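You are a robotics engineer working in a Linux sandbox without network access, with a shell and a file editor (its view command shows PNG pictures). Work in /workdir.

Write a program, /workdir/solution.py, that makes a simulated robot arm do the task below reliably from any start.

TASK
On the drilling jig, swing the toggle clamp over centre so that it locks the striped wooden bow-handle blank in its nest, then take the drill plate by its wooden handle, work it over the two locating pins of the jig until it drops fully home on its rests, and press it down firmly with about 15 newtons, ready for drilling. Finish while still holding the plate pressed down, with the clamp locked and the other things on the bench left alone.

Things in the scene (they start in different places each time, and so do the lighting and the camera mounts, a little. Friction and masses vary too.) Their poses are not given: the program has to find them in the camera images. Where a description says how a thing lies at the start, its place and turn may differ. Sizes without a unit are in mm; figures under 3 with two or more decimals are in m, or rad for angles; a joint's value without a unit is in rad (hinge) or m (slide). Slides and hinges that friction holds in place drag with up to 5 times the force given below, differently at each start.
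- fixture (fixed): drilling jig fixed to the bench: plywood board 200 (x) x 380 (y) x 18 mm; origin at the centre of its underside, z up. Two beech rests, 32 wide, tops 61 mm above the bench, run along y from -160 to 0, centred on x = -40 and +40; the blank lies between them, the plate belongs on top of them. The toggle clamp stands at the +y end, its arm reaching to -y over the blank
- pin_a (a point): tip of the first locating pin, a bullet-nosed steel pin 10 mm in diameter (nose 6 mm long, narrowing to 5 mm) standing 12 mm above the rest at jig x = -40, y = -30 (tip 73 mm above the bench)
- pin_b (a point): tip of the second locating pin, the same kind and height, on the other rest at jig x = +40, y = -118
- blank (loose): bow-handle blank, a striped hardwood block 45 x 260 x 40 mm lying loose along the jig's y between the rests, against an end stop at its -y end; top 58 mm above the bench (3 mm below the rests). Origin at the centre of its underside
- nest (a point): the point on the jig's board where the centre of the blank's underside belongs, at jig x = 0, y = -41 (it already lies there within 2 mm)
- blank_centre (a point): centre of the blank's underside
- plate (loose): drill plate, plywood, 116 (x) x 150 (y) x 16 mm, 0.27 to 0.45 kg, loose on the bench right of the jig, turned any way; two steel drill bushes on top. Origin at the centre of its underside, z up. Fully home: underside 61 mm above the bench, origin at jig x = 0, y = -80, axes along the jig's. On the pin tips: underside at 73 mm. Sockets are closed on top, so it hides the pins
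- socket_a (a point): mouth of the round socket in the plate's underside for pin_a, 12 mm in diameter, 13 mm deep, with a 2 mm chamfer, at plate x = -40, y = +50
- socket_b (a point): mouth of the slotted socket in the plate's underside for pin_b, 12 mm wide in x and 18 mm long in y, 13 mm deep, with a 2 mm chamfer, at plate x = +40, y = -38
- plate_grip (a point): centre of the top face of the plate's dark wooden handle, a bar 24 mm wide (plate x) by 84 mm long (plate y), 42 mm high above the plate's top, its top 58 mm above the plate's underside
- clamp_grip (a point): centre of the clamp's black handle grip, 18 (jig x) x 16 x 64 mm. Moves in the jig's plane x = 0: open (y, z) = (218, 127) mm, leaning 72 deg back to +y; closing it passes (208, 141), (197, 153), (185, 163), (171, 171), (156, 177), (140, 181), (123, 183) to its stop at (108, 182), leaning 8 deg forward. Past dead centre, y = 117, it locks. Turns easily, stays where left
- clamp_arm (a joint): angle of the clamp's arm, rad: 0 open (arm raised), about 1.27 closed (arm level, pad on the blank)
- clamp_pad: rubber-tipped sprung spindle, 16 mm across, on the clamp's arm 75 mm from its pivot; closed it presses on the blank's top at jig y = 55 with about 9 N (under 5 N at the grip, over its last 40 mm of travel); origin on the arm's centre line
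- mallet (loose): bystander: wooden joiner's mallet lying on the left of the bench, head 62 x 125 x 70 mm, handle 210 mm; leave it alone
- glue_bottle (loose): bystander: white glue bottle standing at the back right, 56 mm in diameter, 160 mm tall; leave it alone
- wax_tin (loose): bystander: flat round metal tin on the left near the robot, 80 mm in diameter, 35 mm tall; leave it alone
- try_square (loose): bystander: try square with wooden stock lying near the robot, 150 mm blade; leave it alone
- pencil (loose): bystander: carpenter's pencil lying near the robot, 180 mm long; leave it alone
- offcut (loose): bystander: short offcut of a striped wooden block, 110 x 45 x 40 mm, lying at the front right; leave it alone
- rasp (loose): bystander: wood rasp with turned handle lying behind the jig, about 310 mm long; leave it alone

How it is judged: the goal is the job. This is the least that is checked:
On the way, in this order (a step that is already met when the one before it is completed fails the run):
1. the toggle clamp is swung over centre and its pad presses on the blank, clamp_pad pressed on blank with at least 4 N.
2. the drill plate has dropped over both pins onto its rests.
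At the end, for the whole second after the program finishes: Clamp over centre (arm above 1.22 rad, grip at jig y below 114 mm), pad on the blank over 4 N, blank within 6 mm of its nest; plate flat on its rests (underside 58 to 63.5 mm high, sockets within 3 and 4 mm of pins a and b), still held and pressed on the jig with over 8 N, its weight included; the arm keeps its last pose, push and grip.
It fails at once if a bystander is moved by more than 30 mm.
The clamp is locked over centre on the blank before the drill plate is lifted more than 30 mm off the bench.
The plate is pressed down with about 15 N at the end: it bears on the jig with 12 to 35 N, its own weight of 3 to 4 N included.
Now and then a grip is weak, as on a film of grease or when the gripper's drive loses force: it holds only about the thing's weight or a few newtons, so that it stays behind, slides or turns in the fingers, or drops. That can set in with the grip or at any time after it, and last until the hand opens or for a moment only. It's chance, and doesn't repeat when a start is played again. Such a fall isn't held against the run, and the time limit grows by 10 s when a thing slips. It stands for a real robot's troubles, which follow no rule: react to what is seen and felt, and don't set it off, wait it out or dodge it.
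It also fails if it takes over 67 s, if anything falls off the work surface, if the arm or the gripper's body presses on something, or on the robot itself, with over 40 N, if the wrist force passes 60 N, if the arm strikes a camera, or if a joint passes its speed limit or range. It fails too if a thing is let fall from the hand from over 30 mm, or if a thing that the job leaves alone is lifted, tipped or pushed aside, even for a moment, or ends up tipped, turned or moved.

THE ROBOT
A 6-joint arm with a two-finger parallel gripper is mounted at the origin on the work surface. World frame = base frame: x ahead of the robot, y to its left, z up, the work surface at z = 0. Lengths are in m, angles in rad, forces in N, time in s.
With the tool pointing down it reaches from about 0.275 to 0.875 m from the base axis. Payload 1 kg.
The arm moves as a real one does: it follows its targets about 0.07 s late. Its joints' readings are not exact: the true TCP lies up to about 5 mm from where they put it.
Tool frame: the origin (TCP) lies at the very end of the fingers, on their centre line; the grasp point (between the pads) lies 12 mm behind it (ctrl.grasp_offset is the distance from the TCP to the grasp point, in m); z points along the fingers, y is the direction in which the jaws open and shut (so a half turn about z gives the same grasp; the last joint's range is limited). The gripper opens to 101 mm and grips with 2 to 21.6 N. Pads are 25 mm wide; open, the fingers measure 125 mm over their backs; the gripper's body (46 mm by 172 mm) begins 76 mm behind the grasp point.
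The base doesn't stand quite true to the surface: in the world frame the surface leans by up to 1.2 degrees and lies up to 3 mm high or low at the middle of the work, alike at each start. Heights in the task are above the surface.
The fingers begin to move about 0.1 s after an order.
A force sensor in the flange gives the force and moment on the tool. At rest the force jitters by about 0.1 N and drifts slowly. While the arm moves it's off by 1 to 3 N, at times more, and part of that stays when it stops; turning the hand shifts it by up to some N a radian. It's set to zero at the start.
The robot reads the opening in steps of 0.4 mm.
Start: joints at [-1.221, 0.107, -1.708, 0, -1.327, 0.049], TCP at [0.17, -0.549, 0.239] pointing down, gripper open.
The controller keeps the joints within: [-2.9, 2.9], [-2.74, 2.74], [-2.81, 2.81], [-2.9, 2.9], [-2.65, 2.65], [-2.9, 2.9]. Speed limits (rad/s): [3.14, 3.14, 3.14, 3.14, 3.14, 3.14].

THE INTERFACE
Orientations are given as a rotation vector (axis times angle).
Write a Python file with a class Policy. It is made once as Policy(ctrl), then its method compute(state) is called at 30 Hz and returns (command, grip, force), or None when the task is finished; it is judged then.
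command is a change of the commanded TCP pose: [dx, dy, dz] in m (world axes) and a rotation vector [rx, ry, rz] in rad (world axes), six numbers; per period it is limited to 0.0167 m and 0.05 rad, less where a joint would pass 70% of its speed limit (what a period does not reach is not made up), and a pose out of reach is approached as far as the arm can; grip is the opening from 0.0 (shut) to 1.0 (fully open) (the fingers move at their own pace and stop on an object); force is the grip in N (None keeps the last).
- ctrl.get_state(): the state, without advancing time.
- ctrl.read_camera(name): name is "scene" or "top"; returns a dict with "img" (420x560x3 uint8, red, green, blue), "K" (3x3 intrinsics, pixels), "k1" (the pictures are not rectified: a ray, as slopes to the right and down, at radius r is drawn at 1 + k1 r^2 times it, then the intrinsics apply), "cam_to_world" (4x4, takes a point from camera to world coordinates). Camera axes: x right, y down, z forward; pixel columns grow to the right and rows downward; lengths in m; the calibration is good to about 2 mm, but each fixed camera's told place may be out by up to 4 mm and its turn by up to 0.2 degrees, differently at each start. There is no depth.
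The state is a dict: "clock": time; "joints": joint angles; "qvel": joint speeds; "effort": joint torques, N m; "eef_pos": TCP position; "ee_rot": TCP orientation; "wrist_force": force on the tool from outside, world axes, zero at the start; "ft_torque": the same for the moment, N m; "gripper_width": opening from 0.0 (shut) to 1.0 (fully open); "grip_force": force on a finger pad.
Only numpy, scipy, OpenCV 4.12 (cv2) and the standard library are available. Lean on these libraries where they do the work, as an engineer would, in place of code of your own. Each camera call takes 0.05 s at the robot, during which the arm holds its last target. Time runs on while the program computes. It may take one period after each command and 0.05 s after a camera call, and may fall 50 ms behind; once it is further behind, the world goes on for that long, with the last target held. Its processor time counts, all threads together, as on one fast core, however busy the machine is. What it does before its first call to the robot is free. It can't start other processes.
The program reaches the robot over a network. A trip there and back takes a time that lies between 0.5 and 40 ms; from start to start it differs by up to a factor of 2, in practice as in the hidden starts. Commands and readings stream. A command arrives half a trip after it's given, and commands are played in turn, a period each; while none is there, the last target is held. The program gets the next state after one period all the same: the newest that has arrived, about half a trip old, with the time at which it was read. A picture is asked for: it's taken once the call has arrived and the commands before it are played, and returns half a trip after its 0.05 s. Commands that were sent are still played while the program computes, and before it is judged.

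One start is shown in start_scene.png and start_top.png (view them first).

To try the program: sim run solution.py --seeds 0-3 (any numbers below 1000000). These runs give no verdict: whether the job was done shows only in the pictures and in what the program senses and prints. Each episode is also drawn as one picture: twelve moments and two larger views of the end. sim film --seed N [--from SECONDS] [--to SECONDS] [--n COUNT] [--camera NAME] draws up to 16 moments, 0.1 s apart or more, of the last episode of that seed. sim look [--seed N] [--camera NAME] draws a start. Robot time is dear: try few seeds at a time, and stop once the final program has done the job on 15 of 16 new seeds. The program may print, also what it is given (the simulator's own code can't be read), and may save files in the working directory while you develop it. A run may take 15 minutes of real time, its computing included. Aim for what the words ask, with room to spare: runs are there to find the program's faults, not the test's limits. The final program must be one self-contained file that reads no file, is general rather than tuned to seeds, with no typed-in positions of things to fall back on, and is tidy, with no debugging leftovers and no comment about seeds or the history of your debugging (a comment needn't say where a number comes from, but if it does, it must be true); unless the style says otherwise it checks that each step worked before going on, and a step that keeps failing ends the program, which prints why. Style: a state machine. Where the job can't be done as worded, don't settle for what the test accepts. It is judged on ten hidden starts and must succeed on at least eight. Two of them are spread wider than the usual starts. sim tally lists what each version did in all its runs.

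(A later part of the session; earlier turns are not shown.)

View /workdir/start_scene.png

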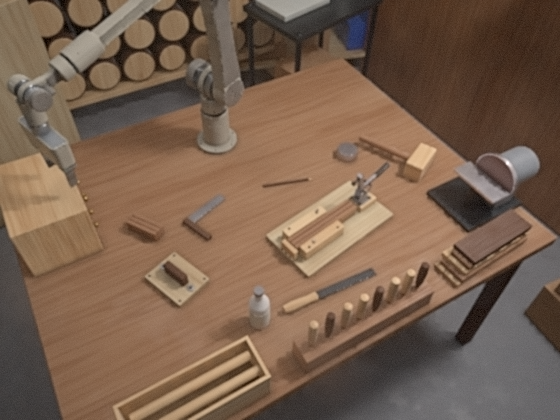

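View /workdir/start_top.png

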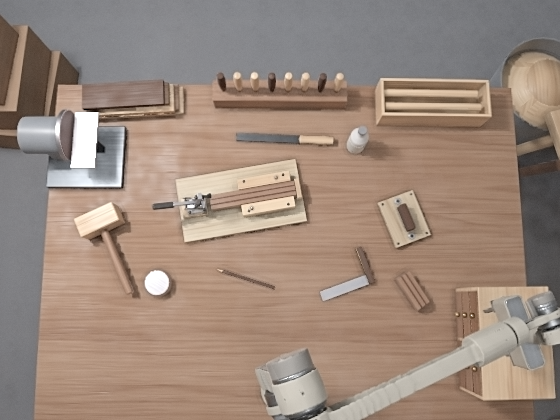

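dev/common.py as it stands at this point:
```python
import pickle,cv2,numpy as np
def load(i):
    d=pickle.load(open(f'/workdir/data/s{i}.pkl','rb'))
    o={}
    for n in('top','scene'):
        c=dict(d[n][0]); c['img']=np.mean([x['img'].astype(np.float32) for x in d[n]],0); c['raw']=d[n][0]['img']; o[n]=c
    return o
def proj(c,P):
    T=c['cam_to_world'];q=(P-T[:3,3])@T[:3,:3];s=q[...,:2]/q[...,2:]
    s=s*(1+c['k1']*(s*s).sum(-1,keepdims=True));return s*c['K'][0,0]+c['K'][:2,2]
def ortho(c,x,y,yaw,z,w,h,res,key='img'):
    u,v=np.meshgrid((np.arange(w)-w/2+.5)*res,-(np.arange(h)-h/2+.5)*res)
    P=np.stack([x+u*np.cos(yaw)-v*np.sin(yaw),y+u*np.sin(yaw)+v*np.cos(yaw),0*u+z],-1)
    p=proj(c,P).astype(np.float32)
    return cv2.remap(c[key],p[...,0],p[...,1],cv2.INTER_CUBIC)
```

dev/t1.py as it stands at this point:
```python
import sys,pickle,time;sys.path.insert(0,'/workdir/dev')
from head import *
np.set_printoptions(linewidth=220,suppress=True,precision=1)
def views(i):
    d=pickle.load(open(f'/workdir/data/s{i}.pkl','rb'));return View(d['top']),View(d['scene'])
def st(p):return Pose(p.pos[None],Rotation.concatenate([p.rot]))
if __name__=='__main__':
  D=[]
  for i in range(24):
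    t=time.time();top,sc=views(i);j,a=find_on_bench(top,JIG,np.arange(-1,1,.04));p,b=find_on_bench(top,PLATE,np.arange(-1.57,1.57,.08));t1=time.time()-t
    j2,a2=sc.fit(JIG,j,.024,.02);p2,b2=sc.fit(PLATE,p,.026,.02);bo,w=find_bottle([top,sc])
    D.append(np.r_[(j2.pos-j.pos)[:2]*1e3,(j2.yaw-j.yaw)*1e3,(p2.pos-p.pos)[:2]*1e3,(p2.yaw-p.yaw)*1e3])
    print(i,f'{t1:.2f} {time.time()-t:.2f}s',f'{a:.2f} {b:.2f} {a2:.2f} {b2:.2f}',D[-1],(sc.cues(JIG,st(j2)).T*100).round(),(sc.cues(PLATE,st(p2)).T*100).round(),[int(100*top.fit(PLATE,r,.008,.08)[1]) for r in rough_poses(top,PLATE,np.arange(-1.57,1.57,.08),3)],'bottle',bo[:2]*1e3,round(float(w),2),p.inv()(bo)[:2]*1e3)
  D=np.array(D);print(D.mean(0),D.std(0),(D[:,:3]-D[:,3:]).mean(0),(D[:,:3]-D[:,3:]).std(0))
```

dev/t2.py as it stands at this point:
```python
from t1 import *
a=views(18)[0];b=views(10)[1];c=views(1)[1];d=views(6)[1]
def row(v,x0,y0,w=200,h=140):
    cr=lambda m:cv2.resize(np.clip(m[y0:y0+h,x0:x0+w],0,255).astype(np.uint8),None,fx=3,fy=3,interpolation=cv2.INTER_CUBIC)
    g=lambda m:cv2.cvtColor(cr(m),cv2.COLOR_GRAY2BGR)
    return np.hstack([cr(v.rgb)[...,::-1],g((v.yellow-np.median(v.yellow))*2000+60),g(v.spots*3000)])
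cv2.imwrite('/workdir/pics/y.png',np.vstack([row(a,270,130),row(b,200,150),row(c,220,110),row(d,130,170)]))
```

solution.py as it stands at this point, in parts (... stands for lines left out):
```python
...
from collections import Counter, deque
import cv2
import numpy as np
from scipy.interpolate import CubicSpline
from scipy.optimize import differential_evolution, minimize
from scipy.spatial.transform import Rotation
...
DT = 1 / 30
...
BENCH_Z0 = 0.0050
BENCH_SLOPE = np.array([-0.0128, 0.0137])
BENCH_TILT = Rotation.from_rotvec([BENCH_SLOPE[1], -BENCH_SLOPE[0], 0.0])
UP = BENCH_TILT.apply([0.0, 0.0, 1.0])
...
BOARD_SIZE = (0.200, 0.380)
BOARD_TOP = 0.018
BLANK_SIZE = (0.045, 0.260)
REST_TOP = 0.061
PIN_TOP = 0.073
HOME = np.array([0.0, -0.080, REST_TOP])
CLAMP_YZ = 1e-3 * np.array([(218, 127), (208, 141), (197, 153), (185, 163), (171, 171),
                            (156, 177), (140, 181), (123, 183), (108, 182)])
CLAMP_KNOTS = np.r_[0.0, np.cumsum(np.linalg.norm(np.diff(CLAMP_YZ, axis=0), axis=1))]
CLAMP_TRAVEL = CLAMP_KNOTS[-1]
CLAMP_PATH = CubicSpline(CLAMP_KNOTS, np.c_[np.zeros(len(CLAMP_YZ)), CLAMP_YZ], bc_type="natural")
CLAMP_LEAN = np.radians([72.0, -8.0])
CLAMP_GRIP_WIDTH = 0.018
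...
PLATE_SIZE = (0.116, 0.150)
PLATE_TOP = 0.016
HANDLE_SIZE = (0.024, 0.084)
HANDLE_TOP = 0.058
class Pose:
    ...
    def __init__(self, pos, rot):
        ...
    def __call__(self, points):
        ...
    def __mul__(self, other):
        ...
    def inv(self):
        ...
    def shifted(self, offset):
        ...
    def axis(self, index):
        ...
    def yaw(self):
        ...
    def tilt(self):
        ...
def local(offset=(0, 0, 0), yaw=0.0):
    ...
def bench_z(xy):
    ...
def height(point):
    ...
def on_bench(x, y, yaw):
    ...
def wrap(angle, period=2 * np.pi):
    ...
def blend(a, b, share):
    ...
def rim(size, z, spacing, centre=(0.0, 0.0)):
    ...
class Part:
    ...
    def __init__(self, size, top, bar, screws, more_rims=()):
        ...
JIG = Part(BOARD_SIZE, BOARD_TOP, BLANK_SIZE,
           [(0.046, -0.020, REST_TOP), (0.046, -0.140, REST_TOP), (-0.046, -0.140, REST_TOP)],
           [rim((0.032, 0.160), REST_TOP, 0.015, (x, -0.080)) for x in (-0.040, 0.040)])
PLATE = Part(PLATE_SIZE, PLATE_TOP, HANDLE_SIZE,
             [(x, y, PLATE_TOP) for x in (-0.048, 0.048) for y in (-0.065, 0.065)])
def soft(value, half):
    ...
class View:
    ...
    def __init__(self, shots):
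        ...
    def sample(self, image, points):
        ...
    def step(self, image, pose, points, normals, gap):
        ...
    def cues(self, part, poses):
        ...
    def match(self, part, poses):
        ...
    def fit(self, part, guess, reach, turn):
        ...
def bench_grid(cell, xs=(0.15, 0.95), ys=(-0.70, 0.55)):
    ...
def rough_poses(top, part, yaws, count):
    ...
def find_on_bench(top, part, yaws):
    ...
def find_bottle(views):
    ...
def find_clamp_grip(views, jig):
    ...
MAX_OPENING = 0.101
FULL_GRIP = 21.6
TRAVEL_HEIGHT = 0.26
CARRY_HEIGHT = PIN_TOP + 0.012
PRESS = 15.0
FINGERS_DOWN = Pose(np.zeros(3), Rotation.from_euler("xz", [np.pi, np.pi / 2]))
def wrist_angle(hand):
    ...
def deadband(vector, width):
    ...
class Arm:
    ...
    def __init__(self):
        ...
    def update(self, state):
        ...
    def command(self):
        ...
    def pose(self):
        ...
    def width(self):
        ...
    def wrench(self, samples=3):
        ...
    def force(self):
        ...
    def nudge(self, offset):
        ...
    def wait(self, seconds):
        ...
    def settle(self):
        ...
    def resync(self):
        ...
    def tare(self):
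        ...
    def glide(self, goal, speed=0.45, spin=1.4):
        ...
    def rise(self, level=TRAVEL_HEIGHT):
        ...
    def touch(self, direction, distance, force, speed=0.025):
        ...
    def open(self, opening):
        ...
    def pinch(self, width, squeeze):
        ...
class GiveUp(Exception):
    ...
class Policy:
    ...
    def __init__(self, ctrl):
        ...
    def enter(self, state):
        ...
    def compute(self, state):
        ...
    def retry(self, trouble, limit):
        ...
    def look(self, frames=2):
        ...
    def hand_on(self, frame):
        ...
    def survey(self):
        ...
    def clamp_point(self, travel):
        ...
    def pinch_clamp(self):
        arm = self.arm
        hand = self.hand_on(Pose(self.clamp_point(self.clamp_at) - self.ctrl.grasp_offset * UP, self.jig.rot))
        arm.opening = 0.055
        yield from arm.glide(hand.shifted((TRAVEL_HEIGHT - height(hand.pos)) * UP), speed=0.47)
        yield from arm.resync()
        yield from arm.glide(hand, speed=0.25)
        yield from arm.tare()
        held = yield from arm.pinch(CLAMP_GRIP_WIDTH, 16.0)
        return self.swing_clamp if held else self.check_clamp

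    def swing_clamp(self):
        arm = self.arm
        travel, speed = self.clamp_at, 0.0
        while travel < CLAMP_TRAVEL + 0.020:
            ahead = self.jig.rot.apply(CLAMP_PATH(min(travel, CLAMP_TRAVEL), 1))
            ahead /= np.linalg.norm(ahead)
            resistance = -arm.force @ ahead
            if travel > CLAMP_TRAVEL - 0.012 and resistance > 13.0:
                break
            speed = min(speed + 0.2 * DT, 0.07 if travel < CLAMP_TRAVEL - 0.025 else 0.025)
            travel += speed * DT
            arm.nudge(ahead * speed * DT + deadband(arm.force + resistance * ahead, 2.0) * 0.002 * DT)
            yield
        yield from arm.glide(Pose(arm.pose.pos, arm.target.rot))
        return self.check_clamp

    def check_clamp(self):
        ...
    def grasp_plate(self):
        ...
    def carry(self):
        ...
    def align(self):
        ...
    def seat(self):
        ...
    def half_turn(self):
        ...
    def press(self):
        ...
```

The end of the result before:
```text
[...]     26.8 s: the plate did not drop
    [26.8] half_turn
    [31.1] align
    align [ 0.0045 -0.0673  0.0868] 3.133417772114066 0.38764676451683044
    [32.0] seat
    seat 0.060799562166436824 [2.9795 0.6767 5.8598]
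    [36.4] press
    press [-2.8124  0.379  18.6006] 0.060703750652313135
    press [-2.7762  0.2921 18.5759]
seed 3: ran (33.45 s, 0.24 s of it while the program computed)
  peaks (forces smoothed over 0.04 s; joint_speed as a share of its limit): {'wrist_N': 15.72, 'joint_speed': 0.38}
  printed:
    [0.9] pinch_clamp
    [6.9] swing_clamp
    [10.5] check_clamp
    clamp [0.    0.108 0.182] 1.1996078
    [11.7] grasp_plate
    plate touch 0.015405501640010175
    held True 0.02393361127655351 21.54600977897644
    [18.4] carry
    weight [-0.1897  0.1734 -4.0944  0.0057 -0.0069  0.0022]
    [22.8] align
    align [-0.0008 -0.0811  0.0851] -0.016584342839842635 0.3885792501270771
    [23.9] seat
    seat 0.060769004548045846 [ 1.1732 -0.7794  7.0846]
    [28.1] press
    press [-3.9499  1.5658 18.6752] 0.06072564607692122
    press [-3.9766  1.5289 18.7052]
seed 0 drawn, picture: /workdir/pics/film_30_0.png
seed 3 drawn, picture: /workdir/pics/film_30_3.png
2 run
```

View /workdir/pics/film_30_0.png

```bash
cd /workdir; cat > dev/shots.py <<'E'
import sys;sys.path.insert(0,'/workdir/dev')
from common import *
rows=[]
for seed in sys.argv[2:]:
  R=pickle.load(open(f'/workdir/data/s{seed}_run.pkl','rb'))
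  for sh in R['shots']:
    if sh['state'] not in sys.argv[1].split(','):continue
    r=[]
    for n in('top','scene'):
        if not sh[n]:continue
        c=sh[n][0];im=np.mean([x['img'] for x in sh[n]],0).astype(np.uint8)
        P=sh['st']['eef_pos']-[0,0,.06*(sh['state']=='check_clamp')];x,y=proj(c,P).astype(int)
        t=cv2.resize(cv2.getRectSubPix(im,(110,100),(int(x),int(y))),None,fx=4,fy=4,interpolation=cv2.INTER_CUBIC)
        cv2.putText(t,f"{seed} {sh['state']} {sh['st']['clock']:.1f}",(5,18),0,.6,(0,0,255),2);r.append(t)
    rows.append(np.hstack(r))
if len(rows)%2:rows.append(rows[0]*0)
cv2.imwrite('/workdir/pics/y.png',np.vstack([np.hstack(rows[i:i+2]) for i in range(0,len(rows),2)])[...,::-1])
E
python3 dev/shots.py check_clamp,align,seat 0 3
cat > dev/log.py <<'E'
import pickle,numpy as np,sys
from scipy.spatial.transform import Rotation as Ro
np.set_printoptions(linewidth=200,suppress=True,precision=1,floatmode='fixed',sign=' ')
R=pickle.load(open(f'/workdir/data/s{sys.argv[1]}_run.pkl','rb'));jp,jr=R['shots'][-1]['jig'];J=Ro.from_rotvec(jr).inv()
for l in [l for l in R['log'] if float(sys.argv[2])<=l['clock']<=float(sys.argv[3])][::int(sys.argv[4])]:
    print(f"{l['clock']:.2f}",l['name'],J.apply(l['eef_pos']-jp)*1e3,'err',J.apply(l['p']-l['eef_pos'])*1e3,'F',J.apply(l['wrist_force']-l['zero'][:3]),'T',J.apply(l['ft_torque']-l['zero'][3:])*100,f"w {l['gripper_width']*101:.1f} g {l['grip_force']:.1f} j6 {l['joints'][5]:.2f}")
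E
python3 dev/log.py 0 5.5 11.6 3;python3 dev/log.py 0 31.5 40 4
```

View /workdir/pics/y.png

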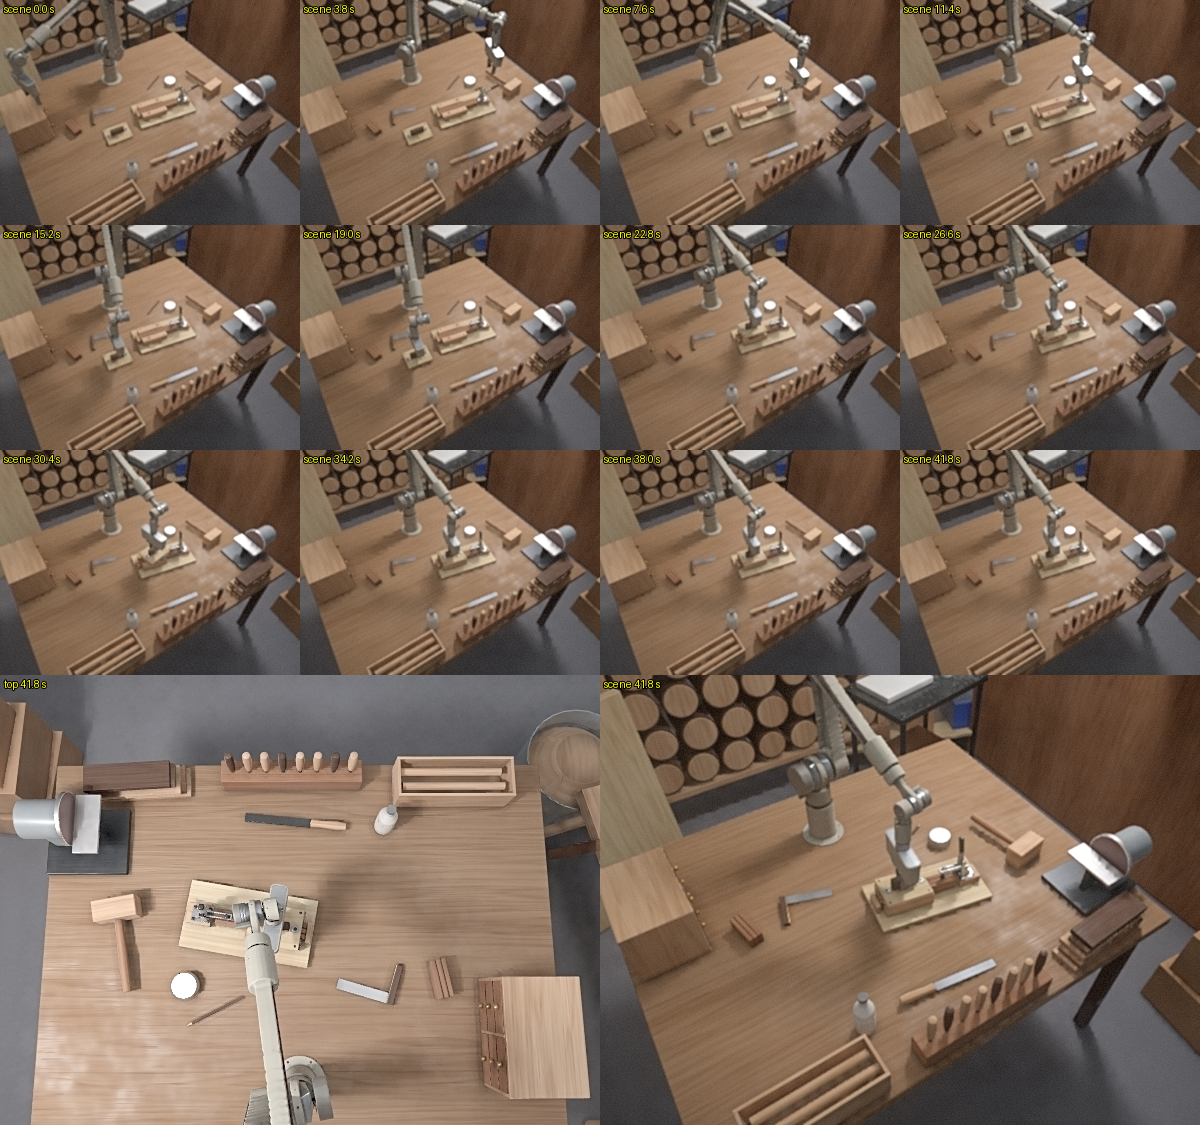

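```text
5.50 pinch_clamp [ -0.1 217.4 113.9] err [ 0.1  0.6  1.6] F [ -4.2 -14.8  -1.0] T [-49.2  12.8  14.8] w 55.0 g 0.0 j6 -0.73
5.60 pinch_clamp [   1.0  218.6  115.8] err [-1.0 -0.6 -0.3] F [ -3.9 -14.5   0.0] T [-45.6  11.0  14.7] w 55.0 g 0.0 j6 -0.73
5.70 pinch_clamp [   0.4  218.1  115.3] err [-0.4 -0.1  0.2] F [ -4.2 -14.6  -0.5] T [-50.6  12.7  15.0] w 55.0 g 0.0 j6 -0.73
5.80 pinch_clamp [   0.6  218.3  115.7] err [-0.6 -0.3 -0.2] F [ -3.9 -14.4  -0.4] T [-49.0  12.4  14.4] w 55.0 g 0.0 j6 -0.73
5.90 pinch_clamp [   0.7  218.3  115.8] err [-0.7 -0.3 -0.3] F [ -3.8 -14.7  -0.0] T [-49.3  12.1  14.7] w 55.0 g 0.0 j6 -0.73
6.00 pinch_clamp [   0.6  218.2  115.5] err [-0.6 -0.2  0.0] F [ -3.3 -14.3  -0.2] T [-48.9  12.4  14.6] w 55.0 g 0.0 j6 -0.73
6.10 pinch_clamp [   0.8  218.5  115.9] err [-0.8 -0.5 -0.4] F [-0.1  0.5  0.0] T [ 1.1 -0.7  0.5] w 55.0 g 0.0 j6 -0.73
6.20 pinch_clamp [   0.5  218.2  115.5] err [-0.5 -0.2  0.0] F [-0.0  0.1 -0.2] T [-0.4 -0.3 -0.5] w 55.0 g 0.0 j6 -0.73
6.30 pinch_clamp [   0.7  218.4  115.8] err [-0.7 -0.4 -0.3] F [-0.2 -0.1 -0.1] T [ 0.6  0.1 -0.4] w 47.1 g 0.0 j6 -0.73
6.40 pinch_clamp [   0.6  218.3  115.6] err [-0.6 -0.3 -0.1] F [-0.2 -0.1 -0.3] T [ 0.3 -0.1 -0.8] w 33.7 g 0.0 j6 -0.73
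6.50 pinch_clamp [   4.4  218.1  115.9] err [-4.2 -0.1 -0.4] F [ 4.2 -1.0 -2.1] T [-13.6 -88.4  -2.1] w 19.4 g 2.5 j6 -0.73
6.60 pinch_clamp [   5.0  218.0  116.0] err [-3.8  0.0 -0.5] F [ 5.8 -1.4 -2.0] T [ -22.2 -107.6   -5.1] w 18.0 g 8.0 j6 -0.73
6.70 pinch_clamp [   5.0  218.0  116.1] err [-2.7  0.0 -0.6] F [ 4.7 -0.8 -2.0] T [-14.8 -87.2  -2.2] w 18.0 g 8.0 j6 -0.73
6.80 pinch_clamp [   5.1  218.0  116.0] err [-1.8  0.0 -0.5] F [ 3.5 -0.6 -1.5] T [ -9.5 -76.2  -2.4] w 18.0 g 8.0 j6 -0.73
6.90 pinch_clamp [   5.1  218.0  115.9] err [-1.1 -0.0 -0.4] F [ 2.9 -1.0 -1.0] T [-10.3 -75.5  -2.8] w 18.0 g 8.0 j6 -0.73
7.00 pinch_clamp [   5.1  218.1  115.8] err [-0.5 -0.1 -0.3] F [ 2.7 -0.5 -1.3] T [-14.5 -76.2  -4.1] w 18.0 g 8.0 j6 -0.73
7.10 pinch_clamp [   5.1  218.1  115.8] err [-0.0 -0.1 -0.3] F [ 2.4 -0.8 -0.9] T [-18.3 -72.8  -3.9] w 18.0 g 8.0 j6 -0.73
7.20 pinch_clamp [   5.1  218.1  115.7] err [-0.0 -0.1 -0.2] F [ 1.8 -0.8 -0.7] T [-20.9 -70.0  -5.8] w 18.0 g 16.0 j6 -0.73
7.30 pinch_clamp [   5.1  218.1  115.7] err [-0.0 -0.1 -0.2] F [ 1.9 -1.1 -0.5] T [-25.0 -68.1  -7.2] w 18.0 g 16.0 j6 -0.74
7.40 swing_clamp [   5.1  218.1  115.7] err [-0.0 -0.2  0.0] F [ 1.8 -1.3 -0.3] T [-25.7 -67.5  -8.1] w 18.0 g 16.0 j6 -0.74
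7.50 swing_clamp [   5.1  218.1  115.7] err [-0.0 -1.4  1.7] F [ 1.8 -1.5 -0.3] T [-26.8 -65.3  -8.7] w 18.0 g 16.0 j6 -0.74
7.60 swing_clamp [   5.1  218.0  115.9] err [-0.0 -3.6  4.8] F [ 1.6 -0.6 -1.6] T [-10.3 -65.5  -8.7] w 18.0 g 16.0 j6 -0.74
7.70 swing_clamp [   5.1  217.5  117.0] err [ 0.1 -6.5  8.5] F [ 2.6  1.6 -5.2] T [ 45.8 -69.5  -4.8] w 18.0 g 16.0 j6 -0.74
7.80 swing_clamp [   5.0  214.8  121.3] err [ 0.3 -8.2  9.7] F [ 3.3  3.1 -5.7] T [ 64.6 -72.8  -4.2] w 18.0 g 16.0 j6 -0.74
7.90 swing_clamp [   5.0  209.1  129.1] err [ 0.5 -7.1  7.2] F [ 1.6  1.4 -3.0] T [ 33.5 -50.8  -3.5] w 18.0 g 16.0 j6 -0.75
8.00 swing_clamp [   5.0  203.8  135.6] err [ 0.5 -6.6  5.7] F [ 0.3 -0.1 -2.2] T [ 20.4 -30.4  -2.4] w 18.0 g 16.0 j6 -0.75
8.10 swing_clamp [   5.0  200.0  139.8] err [ 0.5 -8.0  6.2] F [ 1.1  2.2 -3.2] T [ 49.0 -32.3  -2.2] w 18.0 g 16.0 j6 -0.76
8.20 swing_clamp [   5.0  194.8  144.8] err [ 0.5 -8.2  5.6] F [ 0.0  1.6 -2.8] T [ 47.0 -23.6  -2.6] w 18.0 g 16.0 j6 -0.76
8.30 swing_clamp [   5.0  189.0  149.8] err [ 0.6 -8.2  4.6] F [ 0.2  1.0 -2.3] T [ 39.5 -10.9  -2.1] w 18.0 g 16.0 j6 -0.77
8.40 swing_clamp [   5.0  183.9  153.7] err [ 0.6 -9.2  4.2] F [-0.7  1.7 -2.0] T [55.2 -2.9 -2.6] w 18.0 g 16.0 j6 -0.78
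8.50 swing_clamp [   5.0  178.1  157.7] err [ 0.6 -9.6  3.4] F [-1.0  2.6 -1.6] T [59.9  7.0 -3.3] w 18.0 g 16.0 j6 -0.78
8.60 swing_clamp [   5.0  172.0  161.3] err [ 0.6 -9.9  2.5] F [-1.6  1.9 -1.1] T [61.7 21.1 -3.3] w 18.0 g 16.0 j6 -0.79
8.70 swing_clamp [   5.0  165.9  164.3] err [  0.6 -10.4   1.8] F [-2.5  2.5  0.2] T [72.1 35.9 -4.3] w 18.0 g 16.0 j6 -0.80
8.80 swing_clamp [   5.0  159.4  167.1] err [  0.5 -10.6   1.1] F [-3.0  3.3  0.9] T [76.5 50.5 -4.5] w 18.0 g 16.0 j6 -0.81
8.90 swing_clamp [   5.0  152.7  169.5] err [  0.1 -10.7   0.4] F [-4.2  2.8  1.8] T [79.4 64.7 -4.0] w 18.0 g 16.0 j6 -0.82
9.00 swing_clamp [   4.9  145.8  171.5] err [ -0.5 -10.6   0.1] F [-4.3  2.7  3.2] T [78.5 67.6 -4.7] w 18.0 g 16.0 j6 -0.82
9.10 swing_clamp [   4.9  138.6  173.1] err [-1.0 -7.3 -0.5] F [-4.1  3.0  2.5] T [75.6 60.6 -5.4] w 18.0 g 16.0 j6 -0.83
9.20 swing_clamp [   4.8  132.6  174.2] err [-1.3 -3.8 -1.1] F [-3.2  2.0  2.6] T [72.2 56.9 -4.6] w 18.0 g 16.0 j6 -0.84
9.30 swing_clamp [   4.8  130.8  174.5] err [-1.6 -4.5 -0.8] F [-2.7  3.5  2.7] T [84.9 50.1 -5.8] w 18.0 g 16.0 j6 -0.84
9.40 swing_clamp [   4.8  128.0  174.9] err [-1.8 -4.1 -0.8] F [-2.5  3.2  3.2] T [81.3 44.4 -6.1] w 18.0 g 16.0 j6 -0.84
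9.50 swing_clamp [   4.7  125.4  175.1] err [-2.0 -4.0 -0.7] F [-2.1  3.3  2.9] T [80.6 34.9 -6.4] w 18.0 g 16.0 j6 -0.85
9.60 swing_clamp [   4.7  122.6  175.3] err [-2.1 -3.8 -0.7] F [-1.0  2.9  4.0] T [77.4 26.7 -5.8] w 18.0 g 16.0 j6 -0.85
9.70 swing_clamp [   4.7  119.8  175.5] err [-2.2 -3.5 -0.7] F [-0.8  2.7  3.5] T [73.1 17.1 -6.4] w 18.0 g 16.0 j6 -0.85
9.80 swing_clamp [   4.6  117.1  175.6] err [-2.2 -3.3 -0.7] F [-0.4  2.9  3.5] T [70.0  6.5 -6.3] w 18.0 g 16.0 j6 -0.86
9.90 swing_clamp [   4.6  114.6  175.6] err [-2.2 -3.2 -0.7] F [-0.3  2.8  3.5] T [66.5 -3.6 -6.3] w 18.0 g 16.0 j6 -0.86
10.00 swing_clamp [   4.6  112.0  175.5] err [-2.2 -3.2 -0.7] F [ 0.7  2.3  3.2] T [ 62.4 -15.3  -6.5] w 18.0 g 16.0 j6 -0.86
10.10 swing_clamp [   4.5  109.4  175.4] err [-2.1 -3.1 -0.7] F [ 1.4  2.3  3.7] T [ 60.0 -27.1  -6.9] w 18.0 g 16.0 j6 -0.87
10.20 swing_clamp [   4.5  106.9  175.3] err [-1.9 -3.1 -0.6] F [ 1.6  2.0  3.1] T [ 54.8 -38.2  -6.7] w 18.0 g 16.0 j6 -0.87
10.30 swing_clamp [   4.5  104.4  175.1] err [-1.8 -3.1 -0.4] F [ 2.5  1.4  3.4] T [ 50.7 -49.2  -7.4] w 18.0 g 16.0 j6 -0.87
10.40 swing_clamp [   4.5  103.0  174.9] err [-1.5 -4.2 -0.3] F [ 2.4  3.3  2.5] T [ 75.0 -56.3  -7.7] w 18.0 g 16.0 j6 -0.88
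10.50 swing_clamp [   4.5  102.2  174.8] err [-1.3 -5.9 -0.3] F [ 3.0  5.4  1.8] T [114.3 -60.8  -8.1] w 18.0 g 16.0 j6 -0.88
10.60 swing_clamp [   4.5  101.6  174.8] err [-1.1 -7.8 -0.5] F [ 3.4  7.4  1.1] T [151.3 -59.0  -8.8] w 18.0 g 16.0 j6 -0.89
10.70 swing_clamp [   4.5  101.0  174.7] err [-0.8 -9.7 -0.6] F [ 3.3  9.1  0.6] T [184.8 -53.4  -8.6] w 18.0 g 16.0 j6 -0.89
10.80 swing_clamp [   4.5  100.3  174.6] err [ -0.7 -11.5  -0.8] F [  2.3  10.5   0.0] T [216.8 -46.5  -9.3] w 18.0 g 16.0 j6 -0.89
10.90 swing_clamp [   4.5   99.8  174.5] err [-0.5 -8.8 -0.6] F [ 2.6 12.8 -0.2] T [250.2 -39.5  -9.8] w 18.0 g 16.0 j6 -0.90
11.00 swing_clamp [   4.5   99.4  174.4] err [-0.0 -0.2  0.0] F [ 2.9 12.4 -1.0] T [247.4 -44.8  -9.4] w 18.0 g 16.0 j6 -0.90
11.10 check_clamp [   4.5  100.8  174.6] err [-0.1 -0.7 -0.1] F [ 2.0  5.3  1.9] T [120.7 -55.3 -10.0] w 18.0 g 16.0 j6 -0.89
11.20 check_clamp [   4.6  101.3  174.7] err [-0.1 -1.3 -0.2] F [ 1.2  3.6  2.8] T [ 83.1 -56.3  -9.3] w 18.0 g 16.0 j6 -0.88
11.30 check_clamp [   0.7   95.5  171.4] err [ 3.8  4.6  3.2] F [-0.7 -1.8  0.7] T [-9.6  3.3  0.7] w 25.8 g 0.0 j6 -0.89
11.40 check_clamp [   0.6   96.2  169.7] err [ 3.9  3.8  4.9] F [-0.4 -0.2 -0.3] T [ 2.0  1.5  0.1] w 39.3 g 0.0 j6 -0.89
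11.50 check_clamp [   2.7   97.8  171.9] err [ 1.8  2.3  3.5] F [-0.3  0.2 -0.5] T [ 2.2 -1.0 -0.2] w 52.0 g 0.0 j6 -0.88
11.60 check_clamp [   3.0   97.7  171.8] err [  1.5   2.3  15.2] F [-0.5 -0.4 -0.4] T [-1.9  0.2 -0.2] w 54.6 g 0.0 j6 -0.88
31.85 align [  8.3 -79.2 104.9] err [-1.3 -2.6 -1.7] F [  7.2  14.4   0.2] T [ 43.7 -25.6 -14.6] w 23.9 g 21.6 j6 1.94
31.98 align [  9.2 -80.4 104.4] err [ -5.7 -11.1  -7.8] F [  7.6  15.7   0.7] T [ 61.3 -29.9 -14.6] w 23.9 g 21.6 j6 1.94
32.12 seat [  3.9 -91.5  97.0] err [-0.6 -0.6 -0.8] F [ 6.8 13.0 -0.2] T [ 29.7 -23.6 -15.0] w 23.9 g 21.6 j6 1.92
32.25 seat [  2.4 -92.6  94.7] err [ 0.9  0.5  1.4] F [ 7.4 14.1 -0.8] T [ 43.6 -21.7 -14.4] w 23.9 g 21.6 j6 1.92
32.38 seat [  4.3 -91.9  96.5] err [-1.0 -0.2 -0.4] F [  7.5  14.2   0.1] T [ 47.2 -27.3 -14.9] w 23.9 g 21.6 j6 1.92
32.52 seat [  3.7 -92.2  96.1] err [-0.4  0.1 -0.0] F [ 7.1 14.0 -0.3] T [ 42.9 -23.3 -14.1] w 23.9 g 21.6 j6 1.92
32.65 seat [  3.7 -92.1  96.2] err [-0.5  0.0 -0.1] F [  7.5  13.3   0.3] T [ 41.8 -24.5 -14.5] w 23.9 g 21.6 j6 1.92
32.78 seat [  4.0 -91.9  96.4] err [-0.8 -0.2 -0.3] F [  7.3  13.7   0.9] T [ 43.9 -27.0 -14.6] w 23.9 g 21.6 j6 1.92
32.92 seat [  3.4 -92.0  96.0] err [-0.1 -0.1  0.1] F [ 6.9 13.6 -0.1] T [ 42.3 -21.7 -14.5] w 23.9 g 21.6 j6 1.92
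33.05 seat [  4.2 -91.7  96.6] err [-0.9 -0.4 -0.5] F [  7.5  14.3   0.7] T [ 44.9 -28.5 -14.4] w 23.9 g 21.6 j6 1.92
33.18 seat [  3.3 -92.0  95.9] err [-0.1 -0.1  0.2] F [  7.2  14.3   0.2] T [ 43.4 -22.9 -14.3] w 23.9 g 21.6 j6 1.92
33.32 seat [  4.2 -91.7  96.6] err [-0.9 -0.4 -0.4] F [  7.8  13.9   0.6] T [ 45.6 -29.4 -14.6] w 23.9 g 21.6 j6 1.92
33.45 seat [  3.4 -92.0  96.0] err [-0.2 -0.1 -1.9] F [-0.7  0.1 -0.2] T [-1.6  2.9  0.1] w 23.9 g 21.6 j6 1.92
33.58 seat [  5.2 -91.3  95.7] err [-2.0 -0.8 -4.3] F [-0.2 -0.1  0.3] T [ 1.3 -3.9 -0.3] w 23.9 g 21.6 j6 1.92
33.72 seat [  4.0 -91.8  92.1] err [-0.7 -0.3 -3.3] F [-0.2 -0.0 -0.2] T [-0.6  2.0  0.0] w 23.9 g 21.6 j6 1.92
33.85 seat [  3.9 -91.9  89.0] err [-0.6 -0.2 -2.9] F [-0.0 -0.7  0.4] T [-1.0  0.2 -0.2] w 23.9 g 21.6 j6 1.92
33.98 seat [  3.9 -91.8  86.3] err [-0.7 -0.2 -2.9] F [-0.2 -0.4  0.3] T [-1.5 -0.3 -0.4] w 23.9 g 21.6 j6 1.92
34.12 seat [  3.8 -91.8  83.5] err [-0.6 -0.3 -2.7] F [-0.2 -0.0  0.4] T [ 2.5 -0.4 -0.4] w 23.9 g 21.6 j6 1.92
34.25 seat [  3.9 -91.7  80.9] err [-0.6 -0.4 -2.8] F [-0.4 -0.5  0.3] T [ 3.3 -0.0 -0.7] w 23.9 g 21.6 j6 1.92
34.38 seat [  4.4 -91.6  79.3] err [-1.2 -0.5 -3.9] F [-0.7 -0.8  1.6] T [  4.5  11.1   0.7] w 23.9 g 21.6 j6 1.92
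34.52 seat [  4.7 -91.3  79.0] err [-1.9 -0.9 -4.1] F [-4.7 -0.8 10.5] T [ 5.7 44.7 -4.3] w 23.9 g 21.6 j6 1.92
34.65 seat [  4.7 -91.3  78.9] err [-3.0 -1.1 -1.9] F [-5.3 -1.1 12.0] T [-0.9 52.6 -4.6] w 23.9 g 21.6 j6 1.92
34.78 seat [  4.6 -91.2  78.8] err [-3.7 -1.3 -0.5] F [-0.7  0.0  4.6] T [ 3.6 -0.5 -4.8] w 23.9 g 21.6 j6 1.92
34.92 seat [  3.5 -91.7  78.8] err [-2.6 -0.8 -2.3] F [ 0.3  0.1  3.4] T [  8.9 -28.7  -2.0] w 23.9 g 21.6 j6 1.92
35.05 seat [  3.5 -91.8  78.8] err [-2.6 -0.8 -3.6] F [-0.7 -0.0  6.9] T [ 11.8 -14.7  -2.2] w 23.9 g 21.6 j6 1.92
35.18 seat [  3.5 -91.8  78.8] err [-2.7 -0.8 -2.7] F [-2.6 -0.3 11.0] T [ 5.7  6.8 -2.8] w 23.9 g 21.6 j6 1.92
35.32 seat [  3.5 -91.8  78.8] err [-3.1 -0.9 -0.7] F [-1.4 -0.3  9.0] T [ 8.6 -5.4 -2.6] w 23.9 g 21.6 j6 1.92
35.45 seat [  3.3 -91.8  78.8] err [-2.9 -0.9 -0.6] F [ 1.1  0.4  4.8] T [ 15.2 -38.4  -5.0] w 23.9 g 21.6 j6 1.92
35.58 seat [  2.9 -91.7  78.8] err [-2.4 -0.9 -1.9] F [ 1.9  0.7  5.0] T [ 19.8 -56.0 -10.0] w 23.9 g 21.6 j6 1.92
35.72 seat [  2.9 -91.7  78.8] err [-2.2 -0.8 -2.6] F [ 0.9  0.4  7.3] T [ 20.7 -50.8 -13.7] w 23.9 g 21.6 j6 1.92
35.85 seat [  2.9 -91.7  78.8] err [-2.2 -0.8 -1.8] F [-0.3  0.1 10.2] T [ 18.1 -39.7 -15.9] w 23.9 g 21.6 j6 1.92
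35.98 seat [  2.9 -91.7  78.8] err [-2.2 -0.8 -0.1] F [ 0.2  0.4  9.3] T [ 20.2 -49.0 -16.2] w 23.9 g 21.6 j6 1.92
36.12 seat [  2.9 -91.7  78.8] err [-2.1 -0.8  0.3] F [ 2.5  0.9  5.6] T [ 26.6 -79.7 -16.9] w 23.9 g 21.6 j6 1.92
36.25 seat [  2.7 -91.6  78.8] err [-1.4 -0.7 -0.8] F [ 3.6  1.4  4.3] T [  33.3 -101.6  -20.8] w 23.9 g 21.6 j6 1.92
36.38 press [  2.7 -91.6  78.8] err [-0.9 -0.5 -2.3] F [ 2.3  1.2  6.8] T [ 34.9 -95.8 -25.0] w 23.9 g 21.7 j6 1.92
37.06 press [  2.7 -91.6  78.8] err [-0.9 -0.5 -3.8] F [  0.1   1.0  11.4] T [ 31.0 -60.3 -24.9] w 23.9 g 21.7 j6 1.92
37.19 press [  2.7 -91.6  78.8] err [-0.9 -0.5 -4.6] F [-1.3  0.5 14.8] T [ 26.3 -35.0 -21.6] w 23.9 g 21.7 j6 1.92
37.33 press [  2.8 -91.6  78.7] err [-1.0 -0.5 -5.0] F [-2.1 -0.2 16.4] T [ 21.7 -21.3 -19.3] w 23.9 g 21.7 j6 1.92
37.46 press [  2.9 -91.6  78.7] err [-1.0 -0.5 -5.3] F [-2.4  0.0 17.8] T [ 19.9 -10.9 -19.0] w 23.9 g 21.7 j6 1.92
37.59 press [  2.8 -91.6  78.7] err [-1.0 -0.5 -5.4] F [-2.6 -0.2 18.2] T [ 18.3  -5.8 -18.8] w 23.9 g 21.7 j6 1.92
37.73 press [  2.8 -91.6  78.7] err [-1.0 -0.5 -5.5] F [-2.7 -0.2 18.1] T [ 17.4  -4.1 -19.3] w 23.9 g 21.7 j6 1.92
37.86 press [  2.9 -91.6  78.7] err [-1.0 -0.5 -5.5] F [-3.3 -0.3 18.3] T [ 17.2  -3.6 -19.2] w 23.9 g 21.7 j6 1.92
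37.99 press [  2.8 -91.6  78.7] err [-1.0 -0.5 -5.6] F [-3.0 -0.1 18.5] T [ 17.3  -1.9 -19.0] w 23.9 g 21.7 j6 1.92
38.12 press [  2.8 -91.6  78.7] err [-1.0 -0.5 -5.6] F [-3.0 -0.5 18.8] T [ 17.8  -1.9 -18.6] w 23.9 g 21.7 j6 1.92
38.26 press [  2.8 -91.6  78.7] err [-1.0 -0.5 -5.6] F [-3.2  0.2 18.3] T [ 17.0  -1.5 -19.2] w 23.9 g 21.7 j6 1.92
38.39 press [  2.8 -91.6  78.7] err [-1.0 -0.5 -5.6] F [-2.9 -0.1 18.3] T [ 16.8  -1.5 -19.2] w 23.9 g 21.7 j6 1.92
38.52 press [  2.8 -91.6  78.7] err [-1.0 -0.5 -5.5] F [-2.9 -0.1 18.6] T [ 17.6  -1.8 -18.1] w 23.9 g 21.7 j6 1.92
38.66 press [  2.8 -91.6  78.7] err [-1.0 -0.5 -5.5] F [-3.2  0.1 18.7] T [ 17.5  -1.3 -18.5] w 23.9 g 21.7 j6 1.92
38.79 press [  2.8 -91.6  78.7] err [-1.0 -0.5 -5.5] F [-3.0 -0.4 18.7] T [ 17.7  -2.4 -17.9] w 23.9 g 21.7 j6 1.92
38.92 press [  2.8 -91.6  78.7] err [-1.0 -0.5 -5.5] F [-3.3 -0.3 18.6] T [ 17.1  -1.5 -19.1] w 23.9 g 21.7 j6 1.92
39.06 press [  2.8 -91.6  78.7] err [-1.0 -0.5 -5.5] F [-2.8 -0.2 18.5] T [ 16.9  -2.1 -19.2] w 23.9 g 21.7 j6 1.92
39.19 press [  2.8 -91.6  78.7] err [-1.0 -0.5 -5.5] F [-2.8 -0.0 18.4] T [ 17.3  -1.3 -19.0] w 23.9 g 21.7 j6 1.92
39.33 press [  2.8 -91.6  78.7] err [-1.0 -0.5 -5.5] F [-3.1 -0.0 18.3] T [ 17.8  -2.0 -18.8] w 23.9 g 21.7 j6 1.92
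39.46 press [  2.8 -91.6  78.7] err [-1.0 -0.5 -5.5] F [-2.8  0.2 18.6] T [ 17.7  -2.2 -18.6] w 23.9 g 21.7 j6 1.92
39.59 press [  2.8 -91.6  78.7] err [-1.0 -0.5 -5.5] F [-2.9 -0.1 18.4] T [ 17.5  -1.5 -18.5] w 23.9 g 21.7 j6 1.92
39.73 press [  2.8 -91.6  78.7] err [-1.0 -0.5 -5.5] F [-2.9  0.0 18.4] T [ 17.1  -1.6 -18.6] w 23.9 g 21.7 j6 1.92
39.86 press [  2.8 -91.6  78.7] err [-1.0 -0.5 -5.5] F [-3.1 -0.0 18.6] T [ 17.2  -2.2 -19.3] w 23.9 g 21.7 j6 1.92
39.99 press [  2.8 -91.6  78.7] err [-1.0 -0.5 -5.5] F [-2.7 -0.2 18.4] T [ 17.2  -1.9 -18.8] w 23.9 g 21.7 j6 1.92
```

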